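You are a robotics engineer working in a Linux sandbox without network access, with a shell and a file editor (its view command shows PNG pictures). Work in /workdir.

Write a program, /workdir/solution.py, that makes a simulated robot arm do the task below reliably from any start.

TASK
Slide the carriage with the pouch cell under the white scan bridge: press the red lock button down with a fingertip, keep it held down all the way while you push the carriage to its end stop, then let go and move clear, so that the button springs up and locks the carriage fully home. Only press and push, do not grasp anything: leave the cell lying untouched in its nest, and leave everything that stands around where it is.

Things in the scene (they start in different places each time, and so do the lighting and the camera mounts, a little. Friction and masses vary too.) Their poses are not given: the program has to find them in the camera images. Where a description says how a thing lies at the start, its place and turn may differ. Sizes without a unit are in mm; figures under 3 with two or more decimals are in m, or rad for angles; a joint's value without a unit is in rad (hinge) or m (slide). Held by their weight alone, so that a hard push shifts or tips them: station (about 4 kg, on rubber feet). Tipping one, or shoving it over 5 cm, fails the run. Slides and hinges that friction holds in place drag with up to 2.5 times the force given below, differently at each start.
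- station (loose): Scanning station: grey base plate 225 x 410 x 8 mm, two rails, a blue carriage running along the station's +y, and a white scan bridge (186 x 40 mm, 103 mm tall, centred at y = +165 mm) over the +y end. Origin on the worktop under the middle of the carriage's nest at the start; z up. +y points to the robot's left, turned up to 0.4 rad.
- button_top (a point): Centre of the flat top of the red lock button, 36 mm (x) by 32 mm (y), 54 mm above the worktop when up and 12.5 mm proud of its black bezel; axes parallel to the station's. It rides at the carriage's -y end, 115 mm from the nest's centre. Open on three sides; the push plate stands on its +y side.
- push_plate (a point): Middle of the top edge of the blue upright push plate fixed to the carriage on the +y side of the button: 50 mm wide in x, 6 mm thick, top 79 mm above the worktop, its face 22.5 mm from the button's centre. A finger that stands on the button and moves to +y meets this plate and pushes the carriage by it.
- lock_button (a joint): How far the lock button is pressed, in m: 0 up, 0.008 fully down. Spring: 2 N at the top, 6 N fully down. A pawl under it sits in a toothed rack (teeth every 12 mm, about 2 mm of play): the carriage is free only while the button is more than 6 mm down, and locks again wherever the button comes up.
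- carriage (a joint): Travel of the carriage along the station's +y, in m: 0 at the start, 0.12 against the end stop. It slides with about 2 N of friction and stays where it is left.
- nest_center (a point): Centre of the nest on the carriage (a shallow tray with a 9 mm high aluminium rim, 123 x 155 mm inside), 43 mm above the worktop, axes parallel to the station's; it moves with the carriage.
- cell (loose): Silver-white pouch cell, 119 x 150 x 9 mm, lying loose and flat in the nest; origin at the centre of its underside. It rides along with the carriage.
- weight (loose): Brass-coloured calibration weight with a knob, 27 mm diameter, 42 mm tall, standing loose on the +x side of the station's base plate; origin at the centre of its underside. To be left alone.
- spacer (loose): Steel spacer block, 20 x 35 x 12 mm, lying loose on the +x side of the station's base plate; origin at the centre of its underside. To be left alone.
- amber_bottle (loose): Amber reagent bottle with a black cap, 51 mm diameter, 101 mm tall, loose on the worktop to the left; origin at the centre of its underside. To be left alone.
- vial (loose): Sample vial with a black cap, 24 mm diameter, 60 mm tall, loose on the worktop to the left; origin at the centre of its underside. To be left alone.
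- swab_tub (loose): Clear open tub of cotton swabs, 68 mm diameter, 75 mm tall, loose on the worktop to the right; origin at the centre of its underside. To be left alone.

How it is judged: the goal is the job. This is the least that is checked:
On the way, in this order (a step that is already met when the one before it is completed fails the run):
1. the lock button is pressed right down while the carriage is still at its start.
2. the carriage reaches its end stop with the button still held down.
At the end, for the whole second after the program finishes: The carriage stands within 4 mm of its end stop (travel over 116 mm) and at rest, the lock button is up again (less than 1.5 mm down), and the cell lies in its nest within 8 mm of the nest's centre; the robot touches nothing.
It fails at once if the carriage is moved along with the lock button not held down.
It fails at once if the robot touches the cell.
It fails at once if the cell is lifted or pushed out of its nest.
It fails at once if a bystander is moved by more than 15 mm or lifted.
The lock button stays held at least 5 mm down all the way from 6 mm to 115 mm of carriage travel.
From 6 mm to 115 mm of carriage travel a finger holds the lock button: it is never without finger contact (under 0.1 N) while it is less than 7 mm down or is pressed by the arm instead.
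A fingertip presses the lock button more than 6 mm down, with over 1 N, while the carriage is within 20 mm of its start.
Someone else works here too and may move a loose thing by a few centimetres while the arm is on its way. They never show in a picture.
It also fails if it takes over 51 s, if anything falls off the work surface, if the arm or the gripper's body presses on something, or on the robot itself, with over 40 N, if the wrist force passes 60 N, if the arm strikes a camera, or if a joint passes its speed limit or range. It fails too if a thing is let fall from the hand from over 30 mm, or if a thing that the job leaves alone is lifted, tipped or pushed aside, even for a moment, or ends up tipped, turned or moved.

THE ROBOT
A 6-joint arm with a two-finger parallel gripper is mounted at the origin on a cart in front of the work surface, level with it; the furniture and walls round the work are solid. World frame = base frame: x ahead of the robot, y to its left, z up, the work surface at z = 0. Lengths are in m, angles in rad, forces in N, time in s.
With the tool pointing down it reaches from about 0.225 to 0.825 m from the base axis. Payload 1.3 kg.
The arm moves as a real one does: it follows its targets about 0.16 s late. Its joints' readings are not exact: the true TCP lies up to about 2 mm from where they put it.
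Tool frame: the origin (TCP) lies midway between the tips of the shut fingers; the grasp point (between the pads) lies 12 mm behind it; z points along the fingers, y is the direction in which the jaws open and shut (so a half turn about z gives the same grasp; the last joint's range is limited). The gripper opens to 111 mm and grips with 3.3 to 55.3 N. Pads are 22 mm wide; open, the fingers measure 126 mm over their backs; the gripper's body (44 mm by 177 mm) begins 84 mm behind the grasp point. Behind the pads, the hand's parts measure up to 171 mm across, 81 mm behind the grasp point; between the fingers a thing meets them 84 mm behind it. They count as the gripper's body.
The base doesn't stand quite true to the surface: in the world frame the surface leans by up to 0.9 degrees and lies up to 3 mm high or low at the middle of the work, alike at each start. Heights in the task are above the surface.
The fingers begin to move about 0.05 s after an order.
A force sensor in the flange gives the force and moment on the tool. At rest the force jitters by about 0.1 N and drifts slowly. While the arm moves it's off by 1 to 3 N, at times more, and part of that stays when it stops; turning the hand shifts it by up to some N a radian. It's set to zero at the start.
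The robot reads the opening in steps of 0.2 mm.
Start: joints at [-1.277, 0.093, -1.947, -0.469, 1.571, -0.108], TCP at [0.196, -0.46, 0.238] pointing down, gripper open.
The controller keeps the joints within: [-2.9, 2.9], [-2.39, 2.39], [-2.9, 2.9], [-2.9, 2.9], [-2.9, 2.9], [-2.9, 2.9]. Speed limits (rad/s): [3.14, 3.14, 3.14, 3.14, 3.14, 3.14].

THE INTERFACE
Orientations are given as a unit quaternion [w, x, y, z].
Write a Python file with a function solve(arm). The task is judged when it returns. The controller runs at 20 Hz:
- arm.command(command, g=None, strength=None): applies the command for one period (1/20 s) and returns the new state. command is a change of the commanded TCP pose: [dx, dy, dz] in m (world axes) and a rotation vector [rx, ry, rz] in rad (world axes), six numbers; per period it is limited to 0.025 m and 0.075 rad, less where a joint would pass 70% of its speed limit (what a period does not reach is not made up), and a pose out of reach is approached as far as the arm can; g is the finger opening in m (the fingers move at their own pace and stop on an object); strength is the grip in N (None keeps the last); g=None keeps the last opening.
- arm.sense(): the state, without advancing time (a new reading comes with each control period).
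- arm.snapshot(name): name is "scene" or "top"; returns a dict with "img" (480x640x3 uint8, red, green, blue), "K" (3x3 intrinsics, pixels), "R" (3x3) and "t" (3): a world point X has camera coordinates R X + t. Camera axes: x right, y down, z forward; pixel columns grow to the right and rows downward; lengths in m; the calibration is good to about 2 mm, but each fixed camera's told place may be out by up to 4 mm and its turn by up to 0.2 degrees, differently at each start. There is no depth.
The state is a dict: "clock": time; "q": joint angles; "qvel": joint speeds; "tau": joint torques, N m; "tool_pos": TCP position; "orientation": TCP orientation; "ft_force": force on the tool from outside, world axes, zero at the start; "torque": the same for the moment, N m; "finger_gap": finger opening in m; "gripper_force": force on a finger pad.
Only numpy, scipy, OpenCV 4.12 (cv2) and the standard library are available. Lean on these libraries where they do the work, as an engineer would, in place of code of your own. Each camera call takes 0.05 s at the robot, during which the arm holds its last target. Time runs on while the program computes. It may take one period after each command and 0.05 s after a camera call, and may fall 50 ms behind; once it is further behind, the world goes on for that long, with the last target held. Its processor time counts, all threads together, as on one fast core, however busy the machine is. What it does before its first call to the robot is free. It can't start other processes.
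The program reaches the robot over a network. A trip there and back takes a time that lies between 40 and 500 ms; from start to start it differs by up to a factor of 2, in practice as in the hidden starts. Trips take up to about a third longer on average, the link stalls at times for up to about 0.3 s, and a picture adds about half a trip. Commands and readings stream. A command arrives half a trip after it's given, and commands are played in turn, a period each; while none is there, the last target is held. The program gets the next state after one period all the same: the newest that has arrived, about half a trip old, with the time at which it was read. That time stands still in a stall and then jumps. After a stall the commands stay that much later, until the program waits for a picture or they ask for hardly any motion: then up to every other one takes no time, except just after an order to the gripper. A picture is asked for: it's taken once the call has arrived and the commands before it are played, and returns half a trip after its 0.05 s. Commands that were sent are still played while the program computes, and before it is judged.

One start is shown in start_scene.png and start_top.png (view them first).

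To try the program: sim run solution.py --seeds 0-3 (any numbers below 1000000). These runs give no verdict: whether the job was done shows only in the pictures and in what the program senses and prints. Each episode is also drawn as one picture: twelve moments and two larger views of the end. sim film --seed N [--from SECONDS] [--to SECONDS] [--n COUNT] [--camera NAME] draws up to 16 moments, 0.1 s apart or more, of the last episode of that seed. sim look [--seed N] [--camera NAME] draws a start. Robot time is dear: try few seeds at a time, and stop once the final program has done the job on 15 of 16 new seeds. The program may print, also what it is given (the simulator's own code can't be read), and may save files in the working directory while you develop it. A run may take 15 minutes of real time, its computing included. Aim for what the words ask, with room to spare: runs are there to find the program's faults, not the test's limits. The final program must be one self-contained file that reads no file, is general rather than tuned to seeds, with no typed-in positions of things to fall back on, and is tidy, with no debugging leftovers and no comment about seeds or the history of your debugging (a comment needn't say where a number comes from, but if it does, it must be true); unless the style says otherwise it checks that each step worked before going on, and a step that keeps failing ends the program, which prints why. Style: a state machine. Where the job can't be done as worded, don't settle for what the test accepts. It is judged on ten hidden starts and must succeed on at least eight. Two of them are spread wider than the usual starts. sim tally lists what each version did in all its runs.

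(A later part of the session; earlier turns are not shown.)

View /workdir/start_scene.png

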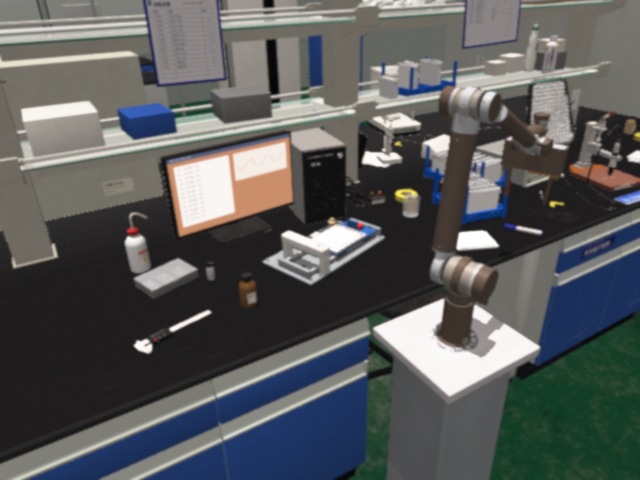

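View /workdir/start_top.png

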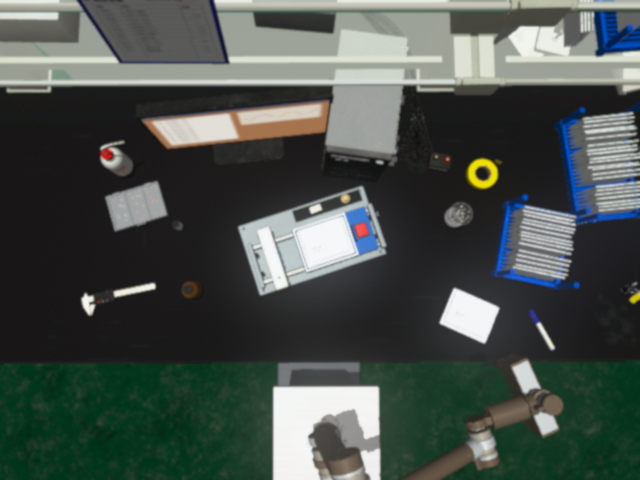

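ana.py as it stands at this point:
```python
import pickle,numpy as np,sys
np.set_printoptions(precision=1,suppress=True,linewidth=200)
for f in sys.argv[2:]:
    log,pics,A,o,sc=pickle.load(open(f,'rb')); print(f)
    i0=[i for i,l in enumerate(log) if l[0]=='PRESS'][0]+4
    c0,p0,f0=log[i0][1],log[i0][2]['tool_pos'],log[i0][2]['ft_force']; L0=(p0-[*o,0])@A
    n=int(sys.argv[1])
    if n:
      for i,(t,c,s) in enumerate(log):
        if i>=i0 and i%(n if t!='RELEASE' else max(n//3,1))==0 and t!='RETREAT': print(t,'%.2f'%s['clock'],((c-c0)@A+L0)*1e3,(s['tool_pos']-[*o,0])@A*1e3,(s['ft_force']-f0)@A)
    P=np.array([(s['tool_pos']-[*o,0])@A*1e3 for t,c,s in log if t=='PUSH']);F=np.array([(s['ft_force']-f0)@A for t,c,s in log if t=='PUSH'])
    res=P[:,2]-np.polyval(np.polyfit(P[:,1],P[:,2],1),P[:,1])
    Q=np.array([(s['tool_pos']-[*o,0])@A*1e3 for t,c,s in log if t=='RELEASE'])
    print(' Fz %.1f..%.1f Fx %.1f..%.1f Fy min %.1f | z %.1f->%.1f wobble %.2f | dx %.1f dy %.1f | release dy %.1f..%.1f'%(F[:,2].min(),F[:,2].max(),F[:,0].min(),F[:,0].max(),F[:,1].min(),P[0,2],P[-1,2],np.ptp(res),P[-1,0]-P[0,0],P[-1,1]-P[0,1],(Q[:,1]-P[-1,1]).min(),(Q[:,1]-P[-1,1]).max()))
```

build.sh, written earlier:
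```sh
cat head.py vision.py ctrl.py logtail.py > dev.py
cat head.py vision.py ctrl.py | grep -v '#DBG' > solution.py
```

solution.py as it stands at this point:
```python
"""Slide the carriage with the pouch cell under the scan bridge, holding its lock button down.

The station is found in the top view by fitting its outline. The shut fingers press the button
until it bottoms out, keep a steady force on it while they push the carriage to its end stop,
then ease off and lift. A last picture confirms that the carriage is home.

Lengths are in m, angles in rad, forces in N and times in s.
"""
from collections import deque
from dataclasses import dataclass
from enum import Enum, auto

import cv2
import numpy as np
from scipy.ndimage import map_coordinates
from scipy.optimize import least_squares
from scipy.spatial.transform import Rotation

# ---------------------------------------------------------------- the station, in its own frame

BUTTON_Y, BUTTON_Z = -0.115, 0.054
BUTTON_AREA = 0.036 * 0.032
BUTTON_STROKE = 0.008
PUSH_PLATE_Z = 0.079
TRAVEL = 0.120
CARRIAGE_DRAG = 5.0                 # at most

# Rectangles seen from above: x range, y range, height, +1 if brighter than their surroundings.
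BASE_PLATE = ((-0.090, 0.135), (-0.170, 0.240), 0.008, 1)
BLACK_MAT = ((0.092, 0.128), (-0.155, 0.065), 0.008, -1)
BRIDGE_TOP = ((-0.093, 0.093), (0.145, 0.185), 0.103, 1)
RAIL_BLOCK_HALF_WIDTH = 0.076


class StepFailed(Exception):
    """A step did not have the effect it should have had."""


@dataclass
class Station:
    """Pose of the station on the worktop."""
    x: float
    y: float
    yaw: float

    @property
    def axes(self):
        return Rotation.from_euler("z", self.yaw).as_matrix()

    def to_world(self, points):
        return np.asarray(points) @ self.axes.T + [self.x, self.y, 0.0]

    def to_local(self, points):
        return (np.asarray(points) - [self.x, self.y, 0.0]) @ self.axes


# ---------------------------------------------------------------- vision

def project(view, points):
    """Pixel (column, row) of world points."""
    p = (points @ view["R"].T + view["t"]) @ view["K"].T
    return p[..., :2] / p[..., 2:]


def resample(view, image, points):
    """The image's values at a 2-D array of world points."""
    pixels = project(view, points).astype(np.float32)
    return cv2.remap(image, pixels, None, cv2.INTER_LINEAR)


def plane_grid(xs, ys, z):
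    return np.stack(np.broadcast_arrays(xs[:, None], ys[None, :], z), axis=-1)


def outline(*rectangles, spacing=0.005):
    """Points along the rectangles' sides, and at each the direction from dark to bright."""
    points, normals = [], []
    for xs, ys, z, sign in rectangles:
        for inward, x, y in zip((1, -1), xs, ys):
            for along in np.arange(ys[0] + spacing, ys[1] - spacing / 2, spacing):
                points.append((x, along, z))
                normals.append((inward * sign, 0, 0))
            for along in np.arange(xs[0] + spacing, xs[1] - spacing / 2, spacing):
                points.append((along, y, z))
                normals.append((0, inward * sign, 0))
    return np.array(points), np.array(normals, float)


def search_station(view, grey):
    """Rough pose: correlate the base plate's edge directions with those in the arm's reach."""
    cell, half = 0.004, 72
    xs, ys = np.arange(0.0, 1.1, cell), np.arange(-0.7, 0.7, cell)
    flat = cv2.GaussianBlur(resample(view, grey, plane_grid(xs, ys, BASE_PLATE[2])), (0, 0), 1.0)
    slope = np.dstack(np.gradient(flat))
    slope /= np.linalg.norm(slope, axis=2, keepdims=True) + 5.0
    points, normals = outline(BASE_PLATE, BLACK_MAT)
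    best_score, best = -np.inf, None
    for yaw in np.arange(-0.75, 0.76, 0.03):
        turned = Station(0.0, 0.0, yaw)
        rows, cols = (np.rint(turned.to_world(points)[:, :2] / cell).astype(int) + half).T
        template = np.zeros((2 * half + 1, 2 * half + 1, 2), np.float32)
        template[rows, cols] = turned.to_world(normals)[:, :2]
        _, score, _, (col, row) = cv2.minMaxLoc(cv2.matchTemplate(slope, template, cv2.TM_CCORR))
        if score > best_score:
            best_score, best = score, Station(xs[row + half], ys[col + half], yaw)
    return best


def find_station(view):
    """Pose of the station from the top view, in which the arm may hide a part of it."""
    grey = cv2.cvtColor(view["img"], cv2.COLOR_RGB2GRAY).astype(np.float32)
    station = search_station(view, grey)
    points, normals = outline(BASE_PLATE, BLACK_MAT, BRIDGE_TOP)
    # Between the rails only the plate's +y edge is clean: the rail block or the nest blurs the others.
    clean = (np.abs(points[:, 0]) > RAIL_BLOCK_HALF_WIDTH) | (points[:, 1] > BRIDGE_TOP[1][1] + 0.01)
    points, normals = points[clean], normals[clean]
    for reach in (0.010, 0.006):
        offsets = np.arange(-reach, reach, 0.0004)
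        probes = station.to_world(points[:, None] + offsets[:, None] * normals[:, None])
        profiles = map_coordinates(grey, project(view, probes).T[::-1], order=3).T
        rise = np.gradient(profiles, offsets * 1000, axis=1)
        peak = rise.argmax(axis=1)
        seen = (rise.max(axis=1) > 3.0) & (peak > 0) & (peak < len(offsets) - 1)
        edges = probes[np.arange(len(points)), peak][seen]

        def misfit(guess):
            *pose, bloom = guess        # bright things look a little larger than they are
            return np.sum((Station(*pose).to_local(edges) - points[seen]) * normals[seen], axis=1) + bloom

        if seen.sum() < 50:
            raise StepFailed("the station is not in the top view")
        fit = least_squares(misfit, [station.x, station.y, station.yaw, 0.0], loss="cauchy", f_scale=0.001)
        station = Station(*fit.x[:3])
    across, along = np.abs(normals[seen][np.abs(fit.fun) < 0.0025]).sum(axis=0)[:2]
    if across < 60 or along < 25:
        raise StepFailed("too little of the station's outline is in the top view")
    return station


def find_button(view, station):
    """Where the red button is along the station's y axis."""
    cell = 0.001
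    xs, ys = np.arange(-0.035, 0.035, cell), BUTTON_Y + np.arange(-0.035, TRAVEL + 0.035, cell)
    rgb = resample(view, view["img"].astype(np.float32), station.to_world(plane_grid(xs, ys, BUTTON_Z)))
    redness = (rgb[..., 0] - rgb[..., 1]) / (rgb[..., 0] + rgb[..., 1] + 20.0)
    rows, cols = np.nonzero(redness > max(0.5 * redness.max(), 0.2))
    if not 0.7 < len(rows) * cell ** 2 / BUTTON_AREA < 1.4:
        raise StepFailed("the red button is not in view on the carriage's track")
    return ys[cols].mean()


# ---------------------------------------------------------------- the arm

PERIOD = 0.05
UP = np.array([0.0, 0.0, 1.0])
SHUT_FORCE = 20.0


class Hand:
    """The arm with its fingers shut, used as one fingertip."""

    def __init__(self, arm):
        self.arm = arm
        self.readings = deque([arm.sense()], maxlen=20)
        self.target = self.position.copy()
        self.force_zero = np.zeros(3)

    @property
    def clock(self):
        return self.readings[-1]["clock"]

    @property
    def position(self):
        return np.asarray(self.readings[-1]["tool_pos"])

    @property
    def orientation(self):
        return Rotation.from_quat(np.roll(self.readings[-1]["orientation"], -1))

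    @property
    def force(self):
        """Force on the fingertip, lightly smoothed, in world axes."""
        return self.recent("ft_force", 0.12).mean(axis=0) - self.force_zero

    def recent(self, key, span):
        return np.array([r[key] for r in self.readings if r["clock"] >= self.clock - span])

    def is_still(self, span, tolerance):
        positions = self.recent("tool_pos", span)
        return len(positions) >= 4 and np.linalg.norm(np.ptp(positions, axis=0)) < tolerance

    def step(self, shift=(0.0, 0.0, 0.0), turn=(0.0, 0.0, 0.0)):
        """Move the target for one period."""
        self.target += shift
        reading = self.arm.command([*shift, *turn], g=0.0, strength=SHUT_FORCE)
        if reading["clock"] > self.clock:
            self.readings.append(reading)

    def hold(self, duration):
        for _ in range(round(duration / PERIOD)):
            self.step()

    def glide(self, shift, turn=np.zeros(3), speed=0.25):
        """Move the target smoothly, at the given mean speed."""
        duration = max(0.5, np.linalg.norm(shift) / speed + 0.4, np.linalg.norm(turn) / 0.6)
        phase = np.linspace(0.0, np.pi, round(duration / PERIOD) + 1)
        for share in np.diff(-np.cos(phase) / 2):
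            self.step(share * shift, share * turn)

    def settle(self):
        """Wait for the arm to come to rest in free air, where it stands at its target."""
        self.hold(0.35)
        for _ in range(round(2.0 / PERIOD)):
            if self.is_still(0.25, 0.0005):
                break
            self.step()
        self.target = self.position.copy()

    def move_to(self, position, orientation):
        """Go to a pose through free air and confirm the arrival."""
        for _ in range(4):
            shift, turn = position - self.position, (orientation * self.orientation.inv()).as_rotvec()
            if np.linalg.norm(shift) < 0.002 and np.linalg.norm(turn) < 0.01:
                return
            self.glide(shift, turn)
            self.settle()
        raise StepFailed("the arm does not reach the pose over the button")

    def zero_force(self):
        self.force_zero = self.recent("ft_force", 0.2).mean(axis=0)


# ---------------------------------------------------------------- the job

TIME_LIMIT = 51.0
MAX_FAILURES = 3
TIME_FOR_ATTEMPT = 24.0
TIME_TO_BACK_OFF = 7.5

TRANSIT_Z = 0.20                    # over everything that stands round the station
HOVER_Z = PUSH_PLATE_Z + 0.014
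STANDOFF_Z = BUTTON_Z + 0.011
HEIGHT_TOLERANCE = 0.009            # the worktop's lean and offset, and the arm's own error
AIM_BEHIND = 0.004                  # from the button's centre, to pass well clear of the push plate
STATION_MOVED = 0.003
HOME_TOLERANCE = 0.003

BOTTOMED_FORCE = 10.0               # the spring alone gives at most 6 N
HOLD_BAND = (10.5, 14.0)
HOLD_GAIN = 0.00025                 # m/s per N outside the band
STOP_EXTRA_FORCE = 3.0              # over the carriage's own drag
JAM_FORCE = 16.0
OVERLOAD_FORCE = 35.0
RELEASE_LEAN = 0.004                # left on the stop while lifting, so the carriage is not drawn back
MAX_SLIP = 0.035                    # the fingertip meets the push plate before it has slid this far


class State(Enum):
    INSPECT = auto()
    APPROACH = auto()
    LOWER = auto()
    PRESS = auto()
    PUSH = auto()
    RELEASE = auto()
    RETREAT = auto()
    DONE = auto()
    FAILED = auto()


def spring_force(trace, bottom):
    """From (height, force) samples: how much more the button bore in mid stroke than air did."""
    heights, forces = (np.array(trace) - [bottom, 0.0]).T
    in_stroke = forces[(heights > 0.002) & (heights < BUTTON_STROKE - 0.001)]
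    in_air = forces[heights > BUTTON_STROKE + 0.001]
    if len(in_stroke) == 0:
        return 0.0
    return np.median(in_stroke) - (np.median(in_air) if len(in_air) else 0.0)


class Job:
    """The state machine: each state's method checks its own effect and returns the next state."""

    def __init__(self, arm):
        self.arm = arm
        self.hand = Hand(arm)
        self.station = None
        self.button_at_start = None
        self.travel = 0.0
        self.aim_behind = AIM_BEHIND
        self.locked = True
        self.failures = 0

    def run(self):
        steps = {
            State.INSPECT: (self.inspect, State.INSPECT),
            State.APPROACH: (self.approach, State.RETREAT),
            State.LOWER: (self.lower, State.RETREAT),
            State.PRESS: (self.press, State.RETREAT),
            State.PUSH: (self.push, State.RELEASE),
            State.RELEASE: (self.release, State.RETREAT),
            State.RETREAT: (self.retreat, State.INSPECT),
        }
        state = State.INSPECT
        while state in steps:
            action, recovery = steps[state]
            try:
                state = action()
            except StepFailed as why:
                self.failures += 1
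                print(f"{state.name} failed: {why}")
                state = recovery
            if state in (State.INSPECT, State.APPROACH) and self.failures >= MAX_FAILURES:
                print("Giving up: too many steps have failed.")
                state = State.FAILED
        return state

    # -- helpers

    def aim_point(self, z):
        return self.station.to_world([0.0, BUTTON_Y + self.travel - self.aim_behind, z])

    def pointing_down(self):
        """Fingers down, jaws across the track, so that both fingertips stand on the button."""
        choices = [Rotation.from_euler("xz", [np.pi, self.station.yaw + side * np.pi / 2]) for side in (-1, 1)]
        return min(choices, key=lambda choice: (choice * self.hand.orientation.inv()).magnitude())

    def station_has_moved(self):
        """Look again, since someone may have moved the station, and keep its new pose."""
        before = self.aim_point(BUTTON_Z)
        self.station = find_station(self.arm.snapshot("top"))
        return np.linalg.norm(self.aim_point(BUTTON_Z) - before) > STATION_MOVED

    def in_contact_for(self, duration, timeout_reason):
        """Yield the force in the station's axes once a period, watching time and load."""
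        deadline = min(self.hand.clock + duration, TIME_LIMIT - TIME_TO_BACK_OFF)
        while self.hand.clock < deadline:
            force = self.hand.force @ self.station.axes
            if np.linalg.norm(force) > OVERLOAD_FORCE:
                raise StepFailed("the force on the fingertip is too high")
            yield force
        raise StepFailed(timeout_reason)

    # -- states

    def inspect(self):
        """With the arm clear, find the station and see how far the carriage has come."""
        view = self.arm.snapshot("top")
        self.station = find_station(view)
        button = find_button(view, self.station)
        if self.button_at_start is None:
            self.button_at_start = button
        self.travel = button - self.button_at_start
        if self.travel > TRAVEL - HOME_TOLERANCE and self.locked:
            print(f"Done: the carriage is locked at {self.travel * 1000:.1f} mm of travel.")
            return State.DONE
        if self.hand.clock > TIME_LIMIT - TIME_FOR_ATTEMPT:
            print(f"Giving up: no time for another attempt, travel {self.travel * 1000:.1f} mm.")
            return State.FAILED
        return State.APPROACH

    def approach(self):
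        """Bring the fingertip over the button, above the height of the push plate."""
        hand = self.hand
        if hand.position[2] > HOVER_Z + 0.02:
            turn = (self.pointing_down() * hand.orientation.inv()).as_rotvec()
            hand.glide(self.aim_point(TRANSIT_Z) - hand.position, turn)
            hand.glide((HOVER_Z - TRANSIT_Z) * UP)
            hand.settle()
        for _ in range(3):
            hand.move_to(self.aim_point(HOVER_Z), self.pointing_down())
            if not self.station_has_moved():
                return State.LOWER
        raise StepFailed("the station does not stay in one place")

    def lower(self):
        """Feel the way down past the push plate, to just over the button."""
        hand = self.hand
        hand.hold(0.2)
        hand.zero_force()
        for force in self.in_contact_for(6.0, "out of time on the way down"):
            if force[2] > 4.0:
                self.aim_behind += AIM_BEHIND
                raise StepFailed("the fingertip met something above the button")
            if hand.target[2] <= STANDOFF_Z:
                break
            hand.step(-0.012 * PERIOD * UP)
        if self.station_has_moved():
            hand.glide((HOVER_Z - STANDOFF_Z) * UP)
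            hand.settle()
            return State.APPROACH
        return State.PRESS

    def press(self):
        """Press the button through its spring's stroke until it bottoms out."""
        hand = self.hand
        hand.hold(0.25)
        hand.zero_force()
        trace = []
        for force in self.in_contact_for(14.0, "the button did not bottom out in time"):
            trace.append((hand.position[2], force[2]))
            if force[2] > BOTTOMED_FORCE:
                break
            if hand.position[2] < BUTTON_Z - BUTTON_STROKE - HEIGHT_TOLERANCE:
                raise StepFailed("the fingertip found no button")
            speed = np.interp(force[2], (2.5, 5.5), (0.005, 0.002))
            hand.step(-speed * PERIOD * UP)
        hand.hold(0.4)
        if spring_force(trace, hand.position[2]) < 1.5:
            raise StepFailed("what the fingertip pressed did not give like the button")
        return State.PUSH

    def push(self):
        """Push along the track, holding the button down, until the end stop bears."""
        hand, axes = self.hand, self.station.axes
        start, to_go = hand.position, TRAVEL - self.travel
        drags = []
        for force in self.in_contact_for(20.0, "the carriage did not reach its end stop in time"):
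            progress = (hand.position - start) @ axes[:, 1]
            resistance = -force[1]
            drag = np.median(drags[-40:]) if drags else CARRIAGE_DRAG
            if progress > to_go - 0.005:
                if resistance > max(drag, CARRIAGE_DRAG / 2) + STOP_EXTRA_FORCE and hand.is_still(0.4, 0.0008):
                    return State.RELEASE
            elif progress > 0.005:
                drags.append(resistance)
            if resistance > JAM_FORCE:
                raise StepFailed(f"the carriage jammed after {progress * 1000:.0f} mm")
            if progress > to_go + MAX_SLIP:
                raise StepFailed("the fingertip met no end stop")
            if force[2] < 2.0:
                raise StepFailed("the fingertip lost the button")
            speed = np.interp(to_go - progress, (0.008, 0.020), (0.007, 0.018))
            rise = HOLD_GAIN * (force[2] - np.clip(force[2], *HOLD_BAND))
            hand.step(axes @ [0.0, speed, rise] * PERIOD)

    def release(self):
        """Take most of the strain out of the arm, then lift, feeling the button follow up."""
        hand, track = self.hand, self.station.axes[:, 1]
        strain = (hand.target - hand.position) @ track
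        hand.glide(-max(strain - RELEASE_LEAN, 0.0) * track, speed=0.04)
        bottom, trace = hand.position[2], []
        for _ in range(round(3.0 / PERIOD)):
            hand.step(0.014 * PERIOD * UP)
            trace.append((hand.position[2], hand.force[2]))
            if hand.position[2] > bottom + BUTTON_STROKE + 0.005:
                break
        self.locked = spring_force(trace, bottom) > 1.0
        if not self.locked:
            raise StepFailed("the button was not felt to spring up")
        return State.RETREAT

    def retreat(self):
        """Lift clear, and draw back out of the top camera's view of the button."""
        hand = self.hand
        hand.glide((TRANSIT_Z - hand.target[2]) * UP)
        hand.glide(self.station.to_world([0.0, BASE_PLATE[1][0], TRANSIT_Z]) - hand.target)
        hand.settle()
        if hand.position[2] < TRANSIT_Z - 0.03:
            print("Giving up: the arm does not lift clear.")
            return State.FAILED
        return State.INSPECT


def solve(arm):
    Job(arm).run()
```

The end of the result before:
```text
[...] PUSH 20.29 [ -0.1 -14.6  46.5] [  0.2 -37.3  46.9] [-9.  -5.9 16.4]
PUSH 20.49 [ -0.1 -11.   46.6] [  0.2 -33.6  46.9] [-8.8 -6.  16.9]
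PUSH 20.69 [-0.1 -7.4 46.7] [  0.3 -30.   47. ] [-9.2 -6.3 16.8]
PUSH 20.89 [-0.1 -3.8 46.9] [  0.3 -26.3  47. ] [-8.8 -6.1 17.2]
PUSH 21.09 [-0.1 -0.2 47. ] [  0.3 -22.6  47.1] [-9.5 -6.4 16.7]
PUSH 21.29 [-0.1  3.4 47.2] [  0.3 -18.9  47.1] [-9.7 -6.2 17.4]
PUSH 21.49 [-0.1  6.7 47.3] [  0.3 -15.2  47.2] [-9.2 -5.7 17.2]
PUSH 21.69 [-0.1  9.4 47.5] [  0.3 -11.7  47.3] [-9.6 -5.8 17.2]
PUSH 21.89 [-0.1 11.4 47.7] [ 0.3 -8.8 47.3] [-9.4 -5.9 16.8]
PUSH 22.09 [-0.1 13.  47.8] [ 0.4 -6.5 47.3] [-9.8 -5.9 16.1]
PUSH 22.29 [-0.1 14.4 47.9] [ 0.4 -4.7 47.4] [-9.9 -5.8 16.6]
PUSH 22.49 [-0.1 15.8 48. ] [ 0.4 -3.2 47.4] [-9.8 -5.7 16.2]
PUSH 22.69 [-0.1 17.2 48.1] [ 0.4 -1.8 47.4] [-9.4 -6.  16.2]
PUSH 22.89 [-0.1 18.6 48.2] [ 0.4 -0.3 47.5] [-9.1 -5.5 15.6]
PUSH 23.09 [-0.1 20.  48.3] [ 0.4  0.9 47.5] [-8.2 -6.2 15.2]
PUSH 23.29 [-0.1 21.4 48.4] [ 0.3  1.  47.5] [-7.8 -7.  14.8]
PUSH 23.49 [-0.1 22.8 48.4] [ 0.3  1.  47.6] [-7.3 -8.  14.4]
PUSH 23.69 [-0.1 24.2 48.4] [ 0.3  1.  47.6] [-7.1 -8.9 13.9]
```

```bash
cd /workdir; python3 - <<'E'
s=open('ctrl.py').read()
def rep(a,b):
    global s
    assert a in s,a
    s=s.replace(a,b)
rep('''HOLD_BAND = (10.5, 14.0)
HOLD_GAIN = 0.00025                 # m/s per N outside the band
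''','''HOLD_MIN, HOLD_EASY, HOLD_MAX = 11.0, 14.0, 22.0
HOLD_GAIN = 0.0003                  # m/s per N outside the band
''')
rep("OVERLOAD_FORCE = 35.0","OVERLOAD_FORCE = 40.0"); rep("RELEASE_LEAN = 0.004","RELEASE_LEAN = 0.003")
rep('''        drags = []
''','''        preload = hand.position[2] - hand.target[2]
        drags = []
''')
rep('''            rise = HOLD_GAIN * (force[2] - np.clip(force[2], *HOLD_BAND))
''','''            # Joint friction makes the force swell and fade, so give up the preload only under a high load.
            has_preload = hand.position[2] - hand.target[2] > preload - 0.0003
            rise = HOLD_GAIN * (force[2] - np.clip(force[2], HOLD_MIN, HOLD_EASY if has_preload else HOLD_MAX))
''')
open('ctrl.py','w').write(s)
E
sh build.sh; mv data/r*.pkl old
# fault A: first picture 35 mm stale and a move noticed only at the last look
cat dev.py - > fa.py <<'E'
_fs=find_station; _n=[0]
def find_station(v):
    s=_fs(v); _n[0]+=1
    if _n[0]==1: Job._true=s
    return s
_ap=Job.approach
def approach(self):
    if _n[0]==1:
        self.station=Station(self.station.x+.025,self.station.y-.03,self.station.yaw+.1)
    return _ap(self)
Job.approach=approach
_lo=Job.lower; _k=[0]
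def lower(self):
    _k[0]+=1
    if _k[0]==1: self.station=Station(self.station.x-.02,self.station.y,self.station.yaw)
    return _lo(self)
Job.lower=lower
E
# fault B: aim 19 mm too far forward, so the fingertip lands on the push plate
cat dev.py - > fb.py <<'E'
_in=Job.__init__
def init(self,arm):
    _in(self,arm); self.aim_behind=-0.0145
Job.__init__=init
E
F="grep -v -e fit -e button.x -e drawn"
sim run dev.py --seeds 5 | $F; sim run fa.py --seeds 7 | $F; sim run fb.py --seeds 3 | $F;  python3 ana.py 0 data/r*.pkl
```

```text
seed 5: ran (31.17 s, 0.89 s of it while the program computed)
  peaks (forces smoothed over 0.04 s; joint_speed as a share of its limit): {'wrist_N': 28.45, 'joint_speed': 0.36}
  printed:
       0.00 INSPECT
       Station(x=np.float64(0.559734017957062), y=np.float64(0.010618038127936278), yaw=np.float64(-0.17562128974408045)) 0.0
       0.00 APPROACH
       5.57 LOWER
       8.53 PRESS
       press 0.04528007570355989 3.1411709529935687
       14.57 PUSH
       stop 0.11997262100525002 4.5892310694430005 [-13.40246493  -7.87773487  19.3689206 ]
       23.62 RELEASE
       release 4.009253642072215
       25.92 RETREAT
       29.17 INSPECT
       Station(x=np.float64(0.5597722945097021), y=np.float64(0.01058673017989101), yaw=np.float64(-0.17550317316524167)) 0.11928853996639184
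    Done: the carriage is locked at 119.3 mm of travel.
1 run
seed 7: ran (37.67 s, 1.54 s of it while the program computed)
  peaks (forces smoothed over 0.04 s; joint_speed as a share of its limit): {'wrist_N': 28.27, 'joint_speed': 0.37}
  printed:
       0.00 INSPECT
       Station(x=np.float64(0.4282473994126801), y=np.float64(-0.03161917767412053), yaw=np.float64(-0.21845894025433094)) 0.0
       0.00 APPROACH
       6.70 LOWER
       11.82 APPROACH
       11.82 LOWER
       14.83 PRESS
       press 0.04451382574230042 3.7040493771681935
       20.85 PUSH
       stop 0.11992007167651053 5.439051270001679 [-5.61988367 -8.61156818 12.4203003 ]
       29.90 RELEASE
       release 3.624701511342292
       32.10 RETREAT
       35.70 INSPECT
       Station(x=np.float64(0.4282446933198996), y=np.float64(-0.03169090720169046), yaw=np.float64(-0.21843933504040303)) 0.11959119641940388
    Done: the carriage is locked at 119.6 mm of travel.
1 run
seed 3: ran (40.35 s, 1.22 s of it while the program computed)
  peaks (forces smoothed over 0.04 s; joint_speed as a share of its limit): {'wrist_N': 28.48, 'joint_speed': 0.3}
  printed:
       0.00 INSPECT
       Station(x=np.float64(0.5266532611714715), y=np.float64(0.021973472847203714), yaw=np.float64(0.06653508975258969)) 0.0
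       0.00 APPROACH
       5.53 LOWER
    LOWER failed: the fingertip met something above the button
       7.67 RETREAT
       10.67 INSPECT
       Station(x=np.float64(0.5266624986967019), y=np.float64(0.02194181534102213), yaw=np.float64(0.06652864445808161)) -0.00030860545943416084
       10.67 APPROACH
       14.32 LOWER
       17.25 PRESS
       press 0.045629372117240274 3.395211808270844
       23.31 PUSH
       stop 0.1200853158216328 6.029556559650972 [-13.35238501  -9.10477669  20.92683285]
       32.71 RELEASE
       release 4.23252401342069
       35.11 RETREAT
       38.41 INSPECT
       Station(x=np.float64(0.5266433245063364), y=np.float64(0.021989524089103183), yaw=np.float64(0.06652184523872426)) 0.11955484928303328
    Done: the carriage is locked at 119.6 mm of travel.
1 run
data/r005.pkl
 Fz 9.8..19.6 Fx -13.7..-6.3 Fy min -8.2 | z 45.3->47.2 wobble 0.31 | dx -0.1 dy 120.0 | release dy -0.4..4.1
data/r006.pkl
 Fz 6.1..24.7 Fx -13.6..-1.9 Fy min -8.8 | z 44.5->46.7 wobble 0.51 | dx 0.4 dy 119.9 | release dy -0.3..7.8
data/r007.pkl
 Fz 7.1..23.1 Fx -14.9..0.1 Fy min -9.2 | z 45.6->47.4 wobble 0.34 | dx 0.4 dy 120.1 | release dy -0.3..3.2
```

```bash
cd /workdir; python3 ana.py 4 data/r006.pkl | grep PUSH; python3 ana.py 4 data/r007.pkl | grep PUSH | head -14
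```

```text
PUSH 20.90 [  -0.3 -119.1   43.4] [  -0.1 -119.9   44.5] [-8.   2.3 13.9]
PUSH 21.10 [  -0.3 -115.5   43.4] [  -0.1 -119.9   44.5] [-7.8  1.9 13.9]
PUSH 21.30 [  -0.3 -111.9   43.4] [  -0.1 -119.9   44.6] [-5.5  1.2 11.3]
PUSH 21.50 [  -0.3 -108.3   43.4] [  -0.2 -119.8   44.7] [-4.5  0.  10.1]
PUSH 21.70 [  -0.3 -104.7   43.3] [  -0.3 -119.8   44.8] [-3.1 -1.8  8.6]
PUSH 21.90 [  -0.3 -101.1   43.1] [  -0.3 -119.7   45. ] [-1.9 -4.6  6.9]
PUSH 22.10 [ -0.3 -97.5  42.9] [  -0.3 -117.2   45. ] [-2.8 -4.8  7.9]
PUSH 22.30 [ -0.3 -93.9  42.7] [  -0.2 -114.    45. ] [-4.3 -5.3  9.7]
PUSH 22.50 [ -0.3 -90.3  42.7] [  -0.2 -110.6   45. ] [-5.3 -5.5 11.8]
PUSH 22.70 [ -0.3 -86.7  42.7] [  -0.1 -107.3   45. ] [-6.2 -4.6 13.2]
PUSH 22.89 [ -0.3 -83.1  42.7] [  -0.1 -104.1   45. ] [-7.9 -4.5 16. ]
PUSH 23.10 [ -0.3 -79.5  42.8] [  -0.  -100.5   45. ] [-9.3 -5.2 17.8]
PUSH 23.30 [ -0.3 -75.9  43. ] [ -0.  -97.1  45. ] [-10.4  -5.5  19.4]
PUSH 23.50 [ -0.3 -72.3  43.4] [  0.  -93.7  45. ] [-12.   -5.5  21.3]
PUSH 23.70 [ -0.3 -68.7  43.9] [  0.1 -90.2  45. ] [-12.8  -5.3  23.8]
PUSH 23.90 [ -0.3 -65.1  44.3] [  0.1 -86.5  45.1] [-12.6  -5.1  22.1]
PUSH 24.10 [ -0.3 -61.5  44.4] [  0.1 -82.6  45.2] [-11.7  -5.6  21. ]
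PUSH 24.30 [ -0.3 -57.9  44.5] [  0.1 -78.9  45.2] [-11.8  -5.1  22.4]
PUSH 24.50 [ -0.3 -54.3  44.5] [  0.1 -75.2  45.3] [-12.3  -5.6  21.8]
PUSH 24.70 [ -0.3 -50.7  44.5] [  0.1 -71.5  45.3] [-13.1  -5.8  23. ]
PUSH 24.90 [ -0.3 -47.1  44.5] [  0.2 -67.9  45.3] [-12.9  -5.7  23.3]
PUSH 25.10 [ -0.3 -43.5  44.6] [  0.2 -64.1  45.4] [-13.4  -5.6  23.9]
PUSH 25.30 [ -0.3 -39.9  44.7] [  0.2 -60.4  45.4] [-13.   -5.5  24. ]
PUSH 25.50 [ -0.3 -36.3  44.9] [  0.2 -56.6  45.5] [-12.4  -5.4  24.1]
PUSH 25.70 [ -0.3 -32.7  45. ] [  0.2 -52.9  45.6] [-11.6  -5.4  23.7]
PUSH 25.90 [ -0.3 -29.1  45.1] [  0.2 -49.1  45.6] [-11.   -5.1  22.5]
PUSH 26.10 [ -0.3 -25.5  45.1] [  0.2 -45.4  45.7] [-9.8 -5.8 22.7]
PUSH 26.30 [ -0.3 -21.9  45.1] [  0.2 -41.7  45.8] [-9.7 -5.5 21.7]
PUSH 26.50 [ -0.3 -18.3  45.1] [  0.2 -38.   45.8] [-8.5 -5.4 22. ]
PUSH 26.70 [ -0.3 -14.7  45.1] [  0.2 -34.3  45.9] [-8.6 -5.6 21.6]
PUSH 26.90 [ -0.3 -11.1  45.1] [  0.2 -30.6  45.9] [-8.2 -5.5 21.6]
PUSH 27.10 [-0.3 -7.5 45.2] [  0.2 -27.   46. ] [-8.7 -5.8 20.7]
PUSH 27.30 [-0.3 -3.9 45.2] [  0.2 -23.3  46.1] [-7.9 -5.7 19.8]
PUSH 27.50 [-0.3 -0.3 45.3] [  0.3 -19.6  46.2] [-8.4 -5.  19. ]
PUSH 27.70 [-0.3  3.1 45.4] [  0.3 -15.9  46.2] [-7.6 -5.6 18.5]
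PUSH 27.90 [-0.3  5.7 45.5] [  0.3 -12.5  46.3] [-7.2 -5.7 17.8]
PUSH 28.10 [-0.3  7.7 45.6] [ 0.3 -9.6 46.4] [-7.  -5.6 16.9]
PUSH 28.30 [-0.3  9.3 45.6] [ 0.3 -7.4 46.4] [-6.2 -4.5 16.3]
PUSH 28.50 [-0.3 10.7 45.7] [ 0.3 -5.6 46.5] [-6.1 -5.2 15.6]
PUSH 28.70 [-0.3 12.1 45.7] [ 0.3 -4.1 46.5] [-6.1 -5.  14.3]
PUSH 28.90 [-0.3 13.5 45.7] [ 0.3 -2.7 46.5] [-5.8 -4.9 14. ]
PUSH 29.10 [-0.3 14.9 45.7] [ 0.3 -1.3 46.6] [-5.3 -4.7 13.5]
PUSH 29.30 [-0.3 16.3 45.7] [ 0.3 -0.1 46.6] [-5.2 -4.9 12.8]
PUSH 29.50 [-0.3 17.7 45.7] [ 0.3 -0.  46.7] [-5.1 -6.3 12.8]
PUSH 29.70 [-0.3 19.1 45.7] [ 0.3  0.  46.7] [-5.5 -7.7 12.6]
PUSH 29.90 [-0.3 20.5 45.7] [ 0.3  0.  46.7] [-5.7 -8.8 12.2]
PUSH 23.41 [  -0.1 -103.3   44.3] [   0.1 -105.    45.6] [-7.5  2.5 12.5]
PUSH 23.61 [ -0.1 -99.7  44.3] [   0.1 -105.    45.6] [-6.7  2.2 12.2]
PUSH 23.81 [ -0.1 -96.1  44.3] [   0.  -105.    45.7] [-5.2  1.5 11.1]
PUSH 24.01 [ -0.1 -92.5  44.2] [  -0.  -105.    45.8] [-3.1 -0.2  9.5]
PUSH 24.21 [ -0.1 -88.9  44.1] [  -0.1 -105.    45.8] [-2.  -0.5  9.1]
PUSH 24.41 [ -0.1 -85.3  44. ] [  -0.1 -104.9   45.9] [-1.1 -2.3  8.2]
PUSH 24.61 [ -0.1 -81.7  43.8] [  -0.2 -104.8   46. ] [ 0.1 -5.   7.1]
PUSH 24.81 [ -0.1 -78.1  43.6] [  -0.1 -102.6   45.9] [-1.4 -5.7  8.6]
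PUSH 25.01 [ -0.1 -74.5  43.5] [ -0.1 -99.9  45.9] [-3.  -5.4 11.9]
PUSH 25.21 [ -0.1 -70.9  43.5] [ -0.  -97.1  45.8] [-5.  -5.8 14.6]
PUSH 25.41 [ -0.1 -67.3  43.5] [  0.  -94.3  45.8] [-6.6 -5.6 17.4]
PUSH 25.61 [ -0.1 -63.7  43.7] [  0.  -90.7  45.9] [-6.5 -6.1 16.6]
PUSH 25.81 [ -0.1 -60.1  43.9] [  0.1 -87.1  45.9] [-6.3 -5.7 17. ]
PUSH 26.01 [ -0.1 -56.5  44. ] [  0.1 -83.4  46. ] [-6.6 -5.7 16. ]
```

```bash
cd /workdir; python3 - <<'E'
s=open('ctrl.py').read()
def rep(a,b):
    global s
    assert a in s,a
    s=s.replace(a,b)
rep('''            if force[2] < 2.0:
                raise StepFailed("the fingertip lost the button")
            speed = np.interp(to_go - progress, (0.008, 0.020), (0.007, 0.018))
''','''            if hand.position[2] < start[2] - 0.004:
                raise StepFailed("the fingertip slipped off the button")
            # Slow down near the stop, and whenever the hold on the button weakens.
            speed = np.interp(to_go - progress, (0.008, 0.020), (0.007, 0.018))
            speed *= np.interp(force[2], (SPRING_FORCE + 1.0, HOLD_MIN), (0.0, 1.0))
''')
rep("BOTTOMED_FORCE = 10.0               # the spring alone gives at most 6 N","BOTTOMED_FORCE = SPRING_FORCE + 4.0")
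rep("= 11.0, 14.0, 22.0","= 12.0, 15.0, 22.0")
rep("def spring_force(","def spring_felt("); s=s.replace("spring_force(","spring_felt(")
rep("            # Joint friction makes the force swell and fade, so give up the preload only under a high load.\n","            # The force swells and fades along the track: give up preload only under a high load.\n")
rep('''            drag = np.median(drags[-40:]) if drags else CARRIAGE_DRAG
            if progress > to_go - 0.005:
                if resistance > max(drag, CARRIAGE_DRAG / 2) + STOP_EXTRA_FORCE and hand.is_still(0.4, 0.0008):
''','''            if progress > to_go - 0.005:
                drag = np.median(drags[-40:]) if drags else MAX_CARRIAGE_DRAG
                if resistance > drag + STOP_EXTRA_FORCE and hand.is_still(0.4, 0.0008):
''')
rep('the arm does not reach the pose over the button','the arm does not reach its pose')
open('ctrl.py','w').write(s)
s=open('vision.py').read()
rep("CARRIAGE_DRAG = 5.0                 # at most","MAX_CARRIAGE_DRAG = 5.0")
rep("BUTTON_STROKE = 0.008\n","BUTTON_STROKE = 0.008\nSPRING_FORCE = 6.0                  # fully down\n")
open('vision.py','w').write(s)
E
sh build.sh; mv data/r*.pkl old; cat solution.py; sim run dev.py --seeds 7-8 | grep -v -e fit -e button.x;  python3 ana.py 0 data/r*.pkl
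```

```text
"""Slide the carriage with the pouch cell under the scan bridge, holding its lock button down.

The station is found in the top view by fitting its outline. The shut fingers press the button
until it bottoms out, keep a steady force on it while they push the carriage to its end stop,
then ease off and lift. A last picture confirms that the carriage is home.

Lengths are in m, angles in rad, forces in N and times in s.
"""
from collections import deque
from dataclasses import dataclass
from enum import Enum, auto

import cv2
import numpy as np
from scipy.ndimage import map_coordinates
from scipy.optimize import least_squares
from scipy.spatial.transform import Rotation

# ---------------------------------------------------------------- the station, in its own frame

BUTTON_Y, BUTTON_Z = -0.115, 0.054
BUTTON_AREA = 0.036 * 0.032
BUTTON_STROKE = 0.008
SPRING_FORCE = 6.0                  # fully down
PUSH_PLATE_Z = 0.079
TRAVEL = 0.120
MAX_CARRIAGE_DRAG = 5.0

# Rectangles seen from above: x range, y range, height, +1 if brighter than their surroundings.
BASE_PLATE = ((-0.090, 0.135), (-0.170, 0.240), 0.008, 1)
BLACK_MAT = ((0.092, 0.128), (-0.155, 0.065), 0.008, -1)
BRIDGE_TOP = ((-0.093, 0.093), (0.145, 0.185), 0.103, 1)
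RAIL_BLOCK_HALF_WIDTH = 0.076


class StepFailed(Exception):
    """A step did not have the effect it should have had."""


@dataclass
class Station:
    """Pose of the station on the worktop."""
    x: float
    y: float
    yaw: float

    @property
    def axes(self):
        return Rotation.from_euler("z", self.yaw).as_matrix()

    def to_world(self, points):
        return np.asarray(points) @ self.axes.T + [self.x, self.y, 0.0]

    def to_local(self, points):
        return (np.asarray(points) - [self.x, self.y, 0.0]) @ self.axes


# ---------------------------------------------------------------- vision

def project(view, points):
    """Pixel (column, row) of world points."""
    p = (points @ view["R"].T + view["t"]) @ view["K"].T
    return p[..., :2] / p[..., 2:]


def resample(view, image, points):
    """The image's values at a 2-D array of world points."""
    pixels = project(view, points).astype(np.float32)
    return cv2.remap(image, pixels, None, cv2.INTER_LINEAR)


def plane_grid(xs, ys, z):
    return np.stack(np.broadcast_arrays(xs[:, None], ys[None, :], z), axis=-1)


def outline(*rectangles, spacing=0.005):
    """Points along the rectangles' sides, and at each the direction from dark to bright."""
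    points, normals = [], []
    for xs, ys, z, sign in rectangles:
        for inward, x, y in zip((1, -1), xs, ys):
            for along in np.arange(ys[0] + spacing, ys[1] - spacing / 2, spacing):
                points.append((x, along, z))
                normals.append((inward * sign, 0, 0))
            for along in np.arange(xs[0] + spacing, xs[1] - spacing / 2, spacing):
                points.append((along, y, z))
                normals.append((0, inward * sign, 0))
    return np.array(points), np.array(normals, float)


def search_station(view, grey):
    """Rough pose: correlate the base plate's edge directions with those in the arm's reach."""
    cell, half = 0.004, 72
    xs, ys = np.arange(0.0, 1.1, cell), np.arange(-0.7, 0.7, cell)
    flat = cv2.GaussianBlur(resample(view, grey, plane_grid(xs, ys, BASE_PLATE[2])), (0, 0), 1.0)
    slope = np.dstack(np.gradient(flat))
    slope /= np.linalg.norm(slope, axis=2, keepdims=True) + 5.0
    points, normals = outline(BASE_PLATE, BLACK_MAT)
    best_score, best = -np.inf, None
    for yaw in np.arange(-0.75, 0.76, 0.03):
        turned = Station(0.0, 0.0, yaw)
        rows, cols = (np.rint(turned.to_world(points)[:, :2] / cell).astype(int) + half).T
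        template = np.zeros((2 * half + 1, 2 * half + 1, 2), np.float32)
        template[rows, cols] = turned.to_world(normals)[:, :2]
        _, score, _, (col, row) = cv2.minMaxLoc(cv2.matchTemplate(slope, template, cv2.TM_CCORR))
        if score > best_score:
            best_score, best = score, Station(xs[row + half], ys[col + half], yaw)
    return best


def find_station(view):
    """Pose of the station from the top view, in which the arm may hide a part of it."""
    grey = cv2.cvtColor(view["img"], cv2.COLOR_RGB2GRAY).astype(np.float32)
    station = search_station(view, grey)
    points, normals = outline(BASE_PLATE, BLACK_MAT, BRIDGE_TOP)
    # Between the rails only the plate's +y edge is clean: the rail block or the nest blurs the others.
    clean = (np.abs(points[:, 0]) > RAIL_BLOCK_HALF_WIDTH) | (points[:, 1] > BRIDGE_TOP[1][1] + 0.01)
    points, normals = points[clean], normals[clean]
    for reach in (0.010, 0.006):
        offsets = np.arange(-reach, reach, 0.0004)
        probes = station.to_world(points[:, None] + offsets[:, None] * normals[:, None])
        profiles = map_coordinates(grey, project(view, probes).T[::-1], order=3).T
        rise = np.gradient(profiles, offsets * 1000, axis=1)
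        peak = rise.argmax(axis=1)
        seen = (rise.max(axis=1) > 3.0) & (peak > 0) & (peak < len(offsets) - 1)
        edges = probes[np.arange(len(points)), peak][seen]

        def misfit(guess):
            *pose, bloom = guess        # bright things look a little larger than they are
            return np.sum((Station(*pose).to_local(edges) - points[seen]) * normals[seen], axis=1) + bloom

        if seen.sum() < 50:
            raise StepFailed("the station is not in the top view")
        fit = least_squares(misfit, [station.x, station.y, station.yaw, 0.0], loss="cauchy", f_scale=0.001)
        station = Station(*fit.x[:3])
    across, along = np.abs(normals[seen][np.abs(fit.fun) < 0.0025]).sum(axis=0)[:2]
    if across < 60 or along < 25:
        raise StepFailed("too little of the station's outline is in the top view")
    return station


def find_button(view, station):
    """Where the red button is along the station's y axis."""
    cell = 0.001
    xs, ys = np.arange(-0.035, 0.035, cell), BUTTON_Y + np.arange(-0.035, TRAVEL + 0.035, cell)
    rgb = resample(view, view["img"].astype(np.float32), station.to_world(plane_grid(xs, ys, BUTTON_Z)))
    redness = (rgb[..., 0] - rgb[..., 1]) / (rgb[..., 0] + rgb[..., 1] + 20.0)
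    rows, cols = np.nonzero(redness > max(0.5 * redness.max(), 0.2))
    if not 0.7 < len(rows) * cell ** 2 / BUTTON_AREA < 1.4:
        raise StepFailed("the red button is not in view on the carriage's track")
    return ys[cols].mean()


# ---------------------------------------------------------------- the arm

PERIOD = 0.05
UP = np.array([0.0, 0.0, 1.0])
SHUT_FORCE = 20.0


class Hand:
    """The arm with its fingers shut, used as one fingertip."""

    def __init__(self, arm):
        self.arm = arm
        self.readings = deque([arm.sense()], maxlen=20)
        self.target = self.position.copy()
        self.force_zero = np.zeros(3)

    @property
    def clock(self):
        return self.readings[-1]["clock"]

    @property
    def position(self):
        return np.asarray(self.readings[-1]["tool_pos"])

    @property
    def orientation(self):
        return Rotation.from_quat(np.roll(self.readings[-1]["orientation"], -1))

    @property
    def force(self):
        """Force on the fingertip, lightly smoothed, in world axes."""
        return self.recent("ft_force", 0.12).mean(axis=0) - self.force_zero

    def recent(self, key, span):
        return np.array([r[key] for r in self.readings if r["clock"] >= self.clock - span])

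    def is_still(self, span, tolerance):
        positions = self.recent("tool_pos", span)
        return len(positions) >= 4 and np.linalg.norm(np.ptp(positions, axis=0)) < tolerance

    def step(self, shift=(0.0, 0.0, 0.0), turn=(0.0, 0.0, 0.0)):
        """Move the target for one period."""
        self.target += shift
        reading = self.arm.command([*shift, *turn], g=0.0, strength=SHUT_FORCE)
        if reading["clock"] > self.clock:
            self.readings.append(reading)

    def hold(self, duration):
        for _ in range(round(duration / PERIOD)):
            self.step()

    def glide(self, shift, turn=np.zeros(3), speed=0.25):
        """Move the target smoothly, at the given mean speed."""
        duration = max(0.5, np.linalg.norm(shift) / speed + 0.4, np.linalg.norm(turn) / 0.6)
        phase = np.linspace(0.0, np.pi, round(duration / PERIOD) + 1)
        for share in np.diff(-np.cos(phase) / 2):
            self.step(share * shift, share * turn)

    def settle(self):
        """Wait for the arm to come to rest in free air, where it stands at its target."""
        self.hold(0.35)
        for _ in range(round(2.0 / PERIOD)):
            if self.is_still(0.25, 0.0005):
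                break
            self.step()
        self.target = self.position.copy()

    def move_to(self, position, orientation):
        """Go to a pose through free air and confirm the arrival."""
        for _ in range(4):
            shift, turn = position - self.position, (orientation * self.orientation.inv()).as_rotvec()
            if np.linalg.norm(shift) < 0.002 and np.linalg.norm(turn) < 0.01:
                return
            self.glide(shift, turn)
            self.settle()
        raise StepFailed("the arm does not reach its pose")

    def zero_force(self):
        self.force_zero = self.recent("ft_force", 0.2).mean(axis=0)


# ---------------------------------------------------------------- the job

TIME_LIMIT = 51.0
MAX_FAILURES = 3
TIME_FOR_ATTEMPT = 24.0
TIME_TO_BACK_OFF = 7.5

TRANSIT_Z = 0.20                    # over everything that stands round the station
HOVER_Z = PUSH_PLATE_Z + 0.014
STANDOFF_Z = BUTTON_Z + 0.011
HEIGHT_TOLERANCE = 0.009            # the worktop's lean and offset, and the arm's own error
AIM_BEHIND = 0.004                  # from the button's centre, to pass well clear of the push plate
STATION_MOVED = 0.003
HOME_TOLERANCE = 0.003

BOTTOMED_FORCE = SPRING_FORCE + 4.0
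HOLD_MIN, HOLD_EASY, HOLD_MAX = 12.0, 15.0, 22.0
HOLD_GAIN = 0.0003                  # m/s per N outside the band
STOP_EXTRA_FORCE = 3.0              # over the carriage's own drag
JAM_FORCE = 16.0
OVERLOAD_FORCE = 40.0
RELEASE_LEAN = 0.003                # left on the stop while lifting, so the carriage is not drawn back
MAX_SLIP = 0.035                    # the fingertip meets the push plate before it has slid this far


class State(Enum):
    INSPECT = auto()
    APPROACH = auto()
    LOWER = auto()
    PRESS = auto()
    PUSH = auto()
    RELEASE = auto()
    RETREAT = auto()
    DONE = auto()
    FAILED = auto()


def spring_felt(trace, bottom):
    """From (height, force) samples: how much more the button bore in mid stroke than air did."""
    heights, forces = (np.array(trace) - [bottom, 0.0]).T
    in_stroke = forces[(heights > 0.002) & (heights < BUTTON_STROKE - 0.001)]
    in_air = forces[heights > BUTTON_STROKE + 0.001]
    if len(in_stroke) == 0:
        return 0.0
    return np.median(in_stroke) - (np.median(in_air) if len(in_air) else 0.0)


class Job:
    """The state machine: each state's method checks its own effect and returns the next state."""

    def __init__(self, arm):
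        self.arm = arm
        self.hand = Hand(arm)
        self.station = None
        self.button_at_start = None
        self.travel = 0.0
        self.aim_behind = AIM_BEHIND
        self.locked = True
        self.failures = 0

    def run(self):
        steps = {
            State.INSPECT: (self.inspect, State.INSPECT),
            State.APPROACH: (self.approach, State.RETREAT),
            State.LOWER: (self.lower, State.RETREAT),
            State.PRESS: (self.press, State.RETREAT),
            State.PUSH: (self.push, State.RELEASE),
            State.RELEASE: (self.release, State.RETREAT),
            State.RETREAT: (self.retreat, State.INSPECT),
        }
        state = State.INSPECT
        while state in steps:
            action, recovery = steps[state]
            try:
                state = action()
            except StepFailed as why:
                self.failures += 1
                print(f"{state.name} failed: {why}")
                state = recovery
            if state in (State.INSPECT, State.APPROACH) and self.failures >= MAX_FAILURES:
                print("Giving up: too many steps have failed.")
                state = State.FAILED
        return state

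    # -- helpers

    def aim_point(self, z):
        return self.station.to_world([0.0, BUTTON_Y + self.travel - self.aim_behind, z])

    def pointing_down(self):
        """Fingers down, jaws across the track, so that both fingertips stand on the button."""
        choices = [Rotation.from_euler("xz", [np.pi, self.station.yaw + side * np.pi / 2]) for side in (-1, 1)]
        return min(choices, key=lambda choice: (choice * self.hand.orientation.inv()).magnitude())

    def station_has_moved(self):
        """Look again, since someone may have moved the station, and keep its new pose."""
        before = self.aim_point(BUTTON_Z)
        self.station = find_station(self.arm.snapshot("top"))
        return np.linalg.norm(self.aim_point(BUTTON_Z) - before) > STATION_MOVED

    def in_contact_for(self, duration, timeout_reason):
        """Yield the force in the station's axes once a period, watching time and load."""
        deadline = min(self.hand.clock + duration, TIME_LIMIT - TIME_TO_BACK_OFF)
        while self.hand.clock < deadline:
            force = self.hand.force @ self.station.axes
            if np.linalg.norm(force) > OVERLOAD_FORCE:
                raise StepFailed("the force on the fingertip is too high")
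            yield force
        raise StepFailed(timeout_reason)

    # -- states

    def inspect(self):
        """With the arm clear, find the station and see how far the carriage has come."""
        view = self.arm.snapshot("top")
        self.station = find_station(view)
        button = find_button(view, self.station)
        if self.button_at_start is None:
            self.button_at_start = button
        self.travel = button - self.button_at_start
        if self.travel > TRAVEL - HOME_TOLERANCE and self.locked:
            print(f"Done: the carriage is locked at {self.travel * 1000:.1f} mm of travel.")
            return State.DONE
        if self.hand.clock > TIME_LIMIT - TIME_FOR_ATTEMPT:
            print(f"Giving up: no time for another attempt, travel {self.travel * 1000:.1f} mm.")
            return State.FAILED
        return State.APPROACH

    def approach(self):
        """Bring the fingertip over the button, above the height of the push plate."""
        hand = self.hand
        if hand.position[2] > HOVER_Z + 0.02:
            turn = (self.pointing_down() * hand.orientation.inv()).as_rotvec()
            hand.glide(self.aim_point(TRANSIT_Z) - hand.position, turn)
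            hand.glide((HOVER_Z - TRANSIT_Z) * UP)
            hand.settle()
        for _ in range(3):
            hand.move_to(self.aim_point(HOVER_Z), self.pointing_down())
            if not self.station_has_moved():
                return State.LOWER
        raise StepFailed("the station does not stay in one place")

    def lower(self):
        """Feel the way down past the push plate, to just over the button."""
        hand = self.hand
        hand.hold(0.2)
        hand.zero_force()
        for force in self.in_contact_for(6.0, "out of time on the way down"):
            if force[2] > 4.0:
                self.aim_behind += AIM_BEHIND
                raise StepFailed("the fingertip met something above the button")
            if hand.target[2] <= STANDOFF_Z:
                break
            hand.step(-0.012 * PERIOD * UP)
        if self.station_has_moved():
            hand.glide((HOVER_Z - STANDOFF_Z) * UP)
            hand.settle()
            return State.APPROACH
        return State.PRESS

    def press(self):
        """Press the button through its spring's stroke until it bottoms out."""
        hand = self.hand
        hand.hold(0.25)
        hand.zero_force()
        trace = []
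        for force in self.in_contact_for(14.0, "the button did not bottom out in time"):
            trace.append((hand.position[2], force[2]))
            if force[2] > BOTTOMED_FORCE:
                break
            if hand.position[2] < BUTTON_Z - BUTTON_STROKE - HEIGHT_TOLERANCE:
                raise StepFailed("the fingertip found no button")
            speed = np.interp(force[2], (2.5, 5.5), (0.005, 0.002))
            hand.step(-speed * PERIOD * UP)
        hand.hold(0.4)
        if spring_felt(trace, hand.position[2]) < 1.5:
            raise StepFailed("what the fingertip pressed did not give like the button")
        return State.PUSH

    def push(self):
        """Push along the track, holding the button down, until the end stop bears."""
        hand, axes = self.hand, self.station.axes
        start, to_go = hand.position, TRAVEL - self.travel
        preload = hand.position[2] - hand.target[2]
        drags = []
        for force in self.in_contact_for(20.0, "the carriage did not reach its end stop in time"):
            progress = (hand.position - start) @ axes[:, 1]
            resistance = -force[1]
            if progress > to_go - 0.005:
                drag = np.median(drags[-40:]) if drags else MAX_CARRIAGE_DRAG
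                if resistance > drag + STOP_EXTRA_FORCE and hand.is_still(0.4, 0.0008):
                    return State.RELEASE
            elif progress > 0.005:
                drags.append(resistance)
            if resistance > JAM_FORCE:
                raise StepFailed(f"the carriage jammed after {progress * 1000:.0f} mm")
            if progress > to_go + MAX_SLIP:
                raise StepFailed("the fingertip met no end stop")
            if hand.position[2] < start[2] - 0.004:
                raise StepFailed("the fingertip slipped off the button")
            # Slow down near the stop, and whenever the hold on the button weakens.
            speed = np.interp(to_go - progress, (0.008, 0.020), (0.007, 0.018))
            speed *= np.interp(force[2], (SPRING_FORCE + 1.0, HOLD_MIN), (0.0, 1.0))
            # The force swells and fades along the track: give up preload only under a high load.
            has_preload = hand.position[2] - hand.target[2] > preload - 0.0003
            rise = HOLD_GAIN * (force[2] - np.clip(force[2], HOLD_MIN, HOLD_EASY if has_preload else HOLD_MAX))
            hand.step(axes @ [0.0, speed, rise] * PERIOD)

    def release(self):
        """Take most of the strain out of the arm, then lift, feeling the button follow up."""
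        hand, track = self.hand, self.station.axes[:, 1]
        strain = (hand.target - hand.position) @ track
        hand.glide(-max(strain - RELEASE_LEAN, 0.0) * track, speed=0.04)
        bottom, trace = hand.position[2], []
        for _ in range(round(3.0 / PERIOD)):
            hand.step(0.014 * PERIOD * UP)
            trace.append((hand.position[2], hand.force[2]))
            if hand.position[2] > bottom + BUTTON_STROKE + 0.005:
                break
        self.locked = spring_felt(trace, bottom) > 1.0
        if not self.locked:
            raise StepFailed("the button was not felt to spring up")
        return State.RETREAT

    def retreat(self):
        """Lift clear, and draw back out of the top camera's view of the button."""
        hand = self.hand
        hand.glide((TRANSIT_Z - hand.target[2]) * UP)
        hand.glide(self.station.to_world([0.0, BASE_PLATE[1][0], TRANSIT_Z]) - hand.target)
        hand.settle()
        if hand.position[2] < TRANSIT_Z - 0.03:
            print("Giving up: the arm does not lift clear.")
            return State.FAILED
        return State.INSPECT


def solve(arm):
    Job(arm).run()
seed 7: ran (31.17 s, 0.91 s of it while the program computed)
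  peaks (forces smoothed over 0.04 s; joint_speed as a share of its limit): {'wrist_N': 28.45, 'joint_speed': 0.39}
  printed:
       0.00 INSPECT
       Station(x=np.float64(0.4282473994126801), y=np.float64(-0.03161917767412053), yaw=np.float64(-0.21845894025433094)) 0.0
       0.00 APPROACH
       5.07 LOWER
       8.08 PRESS
       press 0.04447901239774858 3.334246902400672
       14.15 PUSH
       stop 0.11989280472030674 4.91490267590903 [-7.0400482  -8.01260727 15.7413303 ]
       23.30 RELEASE
       release 3.708309845130797
       25.55 RETREAT
       29.15 INSPECT
       Station(x=np.float64(0.42821957229010077), y=np.float64(-0.031682972837865), yaw=np.float64(-0.21859023435750705)) 0.11959416818760597
    Done: the carriage is locked at 119.6 mm of travel.
seed 8: ran (33.02 s, 0.84 s of it while the program computed)
  peaks (forces smoothed over 0.04 s; joint_speed as a share of its limit): {'wrist_N': 21.18, 'joint_speed': 0.28}
  printed:
       0.00 INSPECT
       Station(x=np.float64(0.423107659495217), y=np.float64(0.016468264189516236), yaw=np.float64(0.2294825185706325)) 0.0
       0.00 APPROACH
       5.22 LOWER
       8.18 PRESS
       press 0.04532768520005114 3.2355239535130687
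       14.09 PUSH
       stop 0.12000193227607218 5.369212754924137 [-4.34367965 -8.52475421 13.30231949]
       25.64 RELEASE
       release 3.7218738023104483
       27.90 RETREAT
       31.05 INSPECT
       Station(x=np.float64(0.42312334989379635), y=np.float64(0.016450411355774387), yaw=np.float64(0.2295381877755882)) 0.11982238635841046
    Done: the carriage is locked at 119.8 mm of travel.
seed 7 drawn, picture: /workdir/pics/film_16_7.png
seed 8 drawn, picture: /workdir/pics/film_16_8.png
2 run
data/r005.pkl
 Fz 8.9..24.9 Fx -14.8..-3.3 Fy min -8.5 | z 44.5->46.6 wobble 0.45 | dx 0.4 dy 119.9 | release dy -0.3..3.6
data/r006.pkl
 Fz 5.2..20.2 Fx -8.0..1.5 Fy min -8.7 | z 45.3->47.5 wobble 0.47 | dx -0.2 dy 120.0 | release dy -0.2..6.9
```

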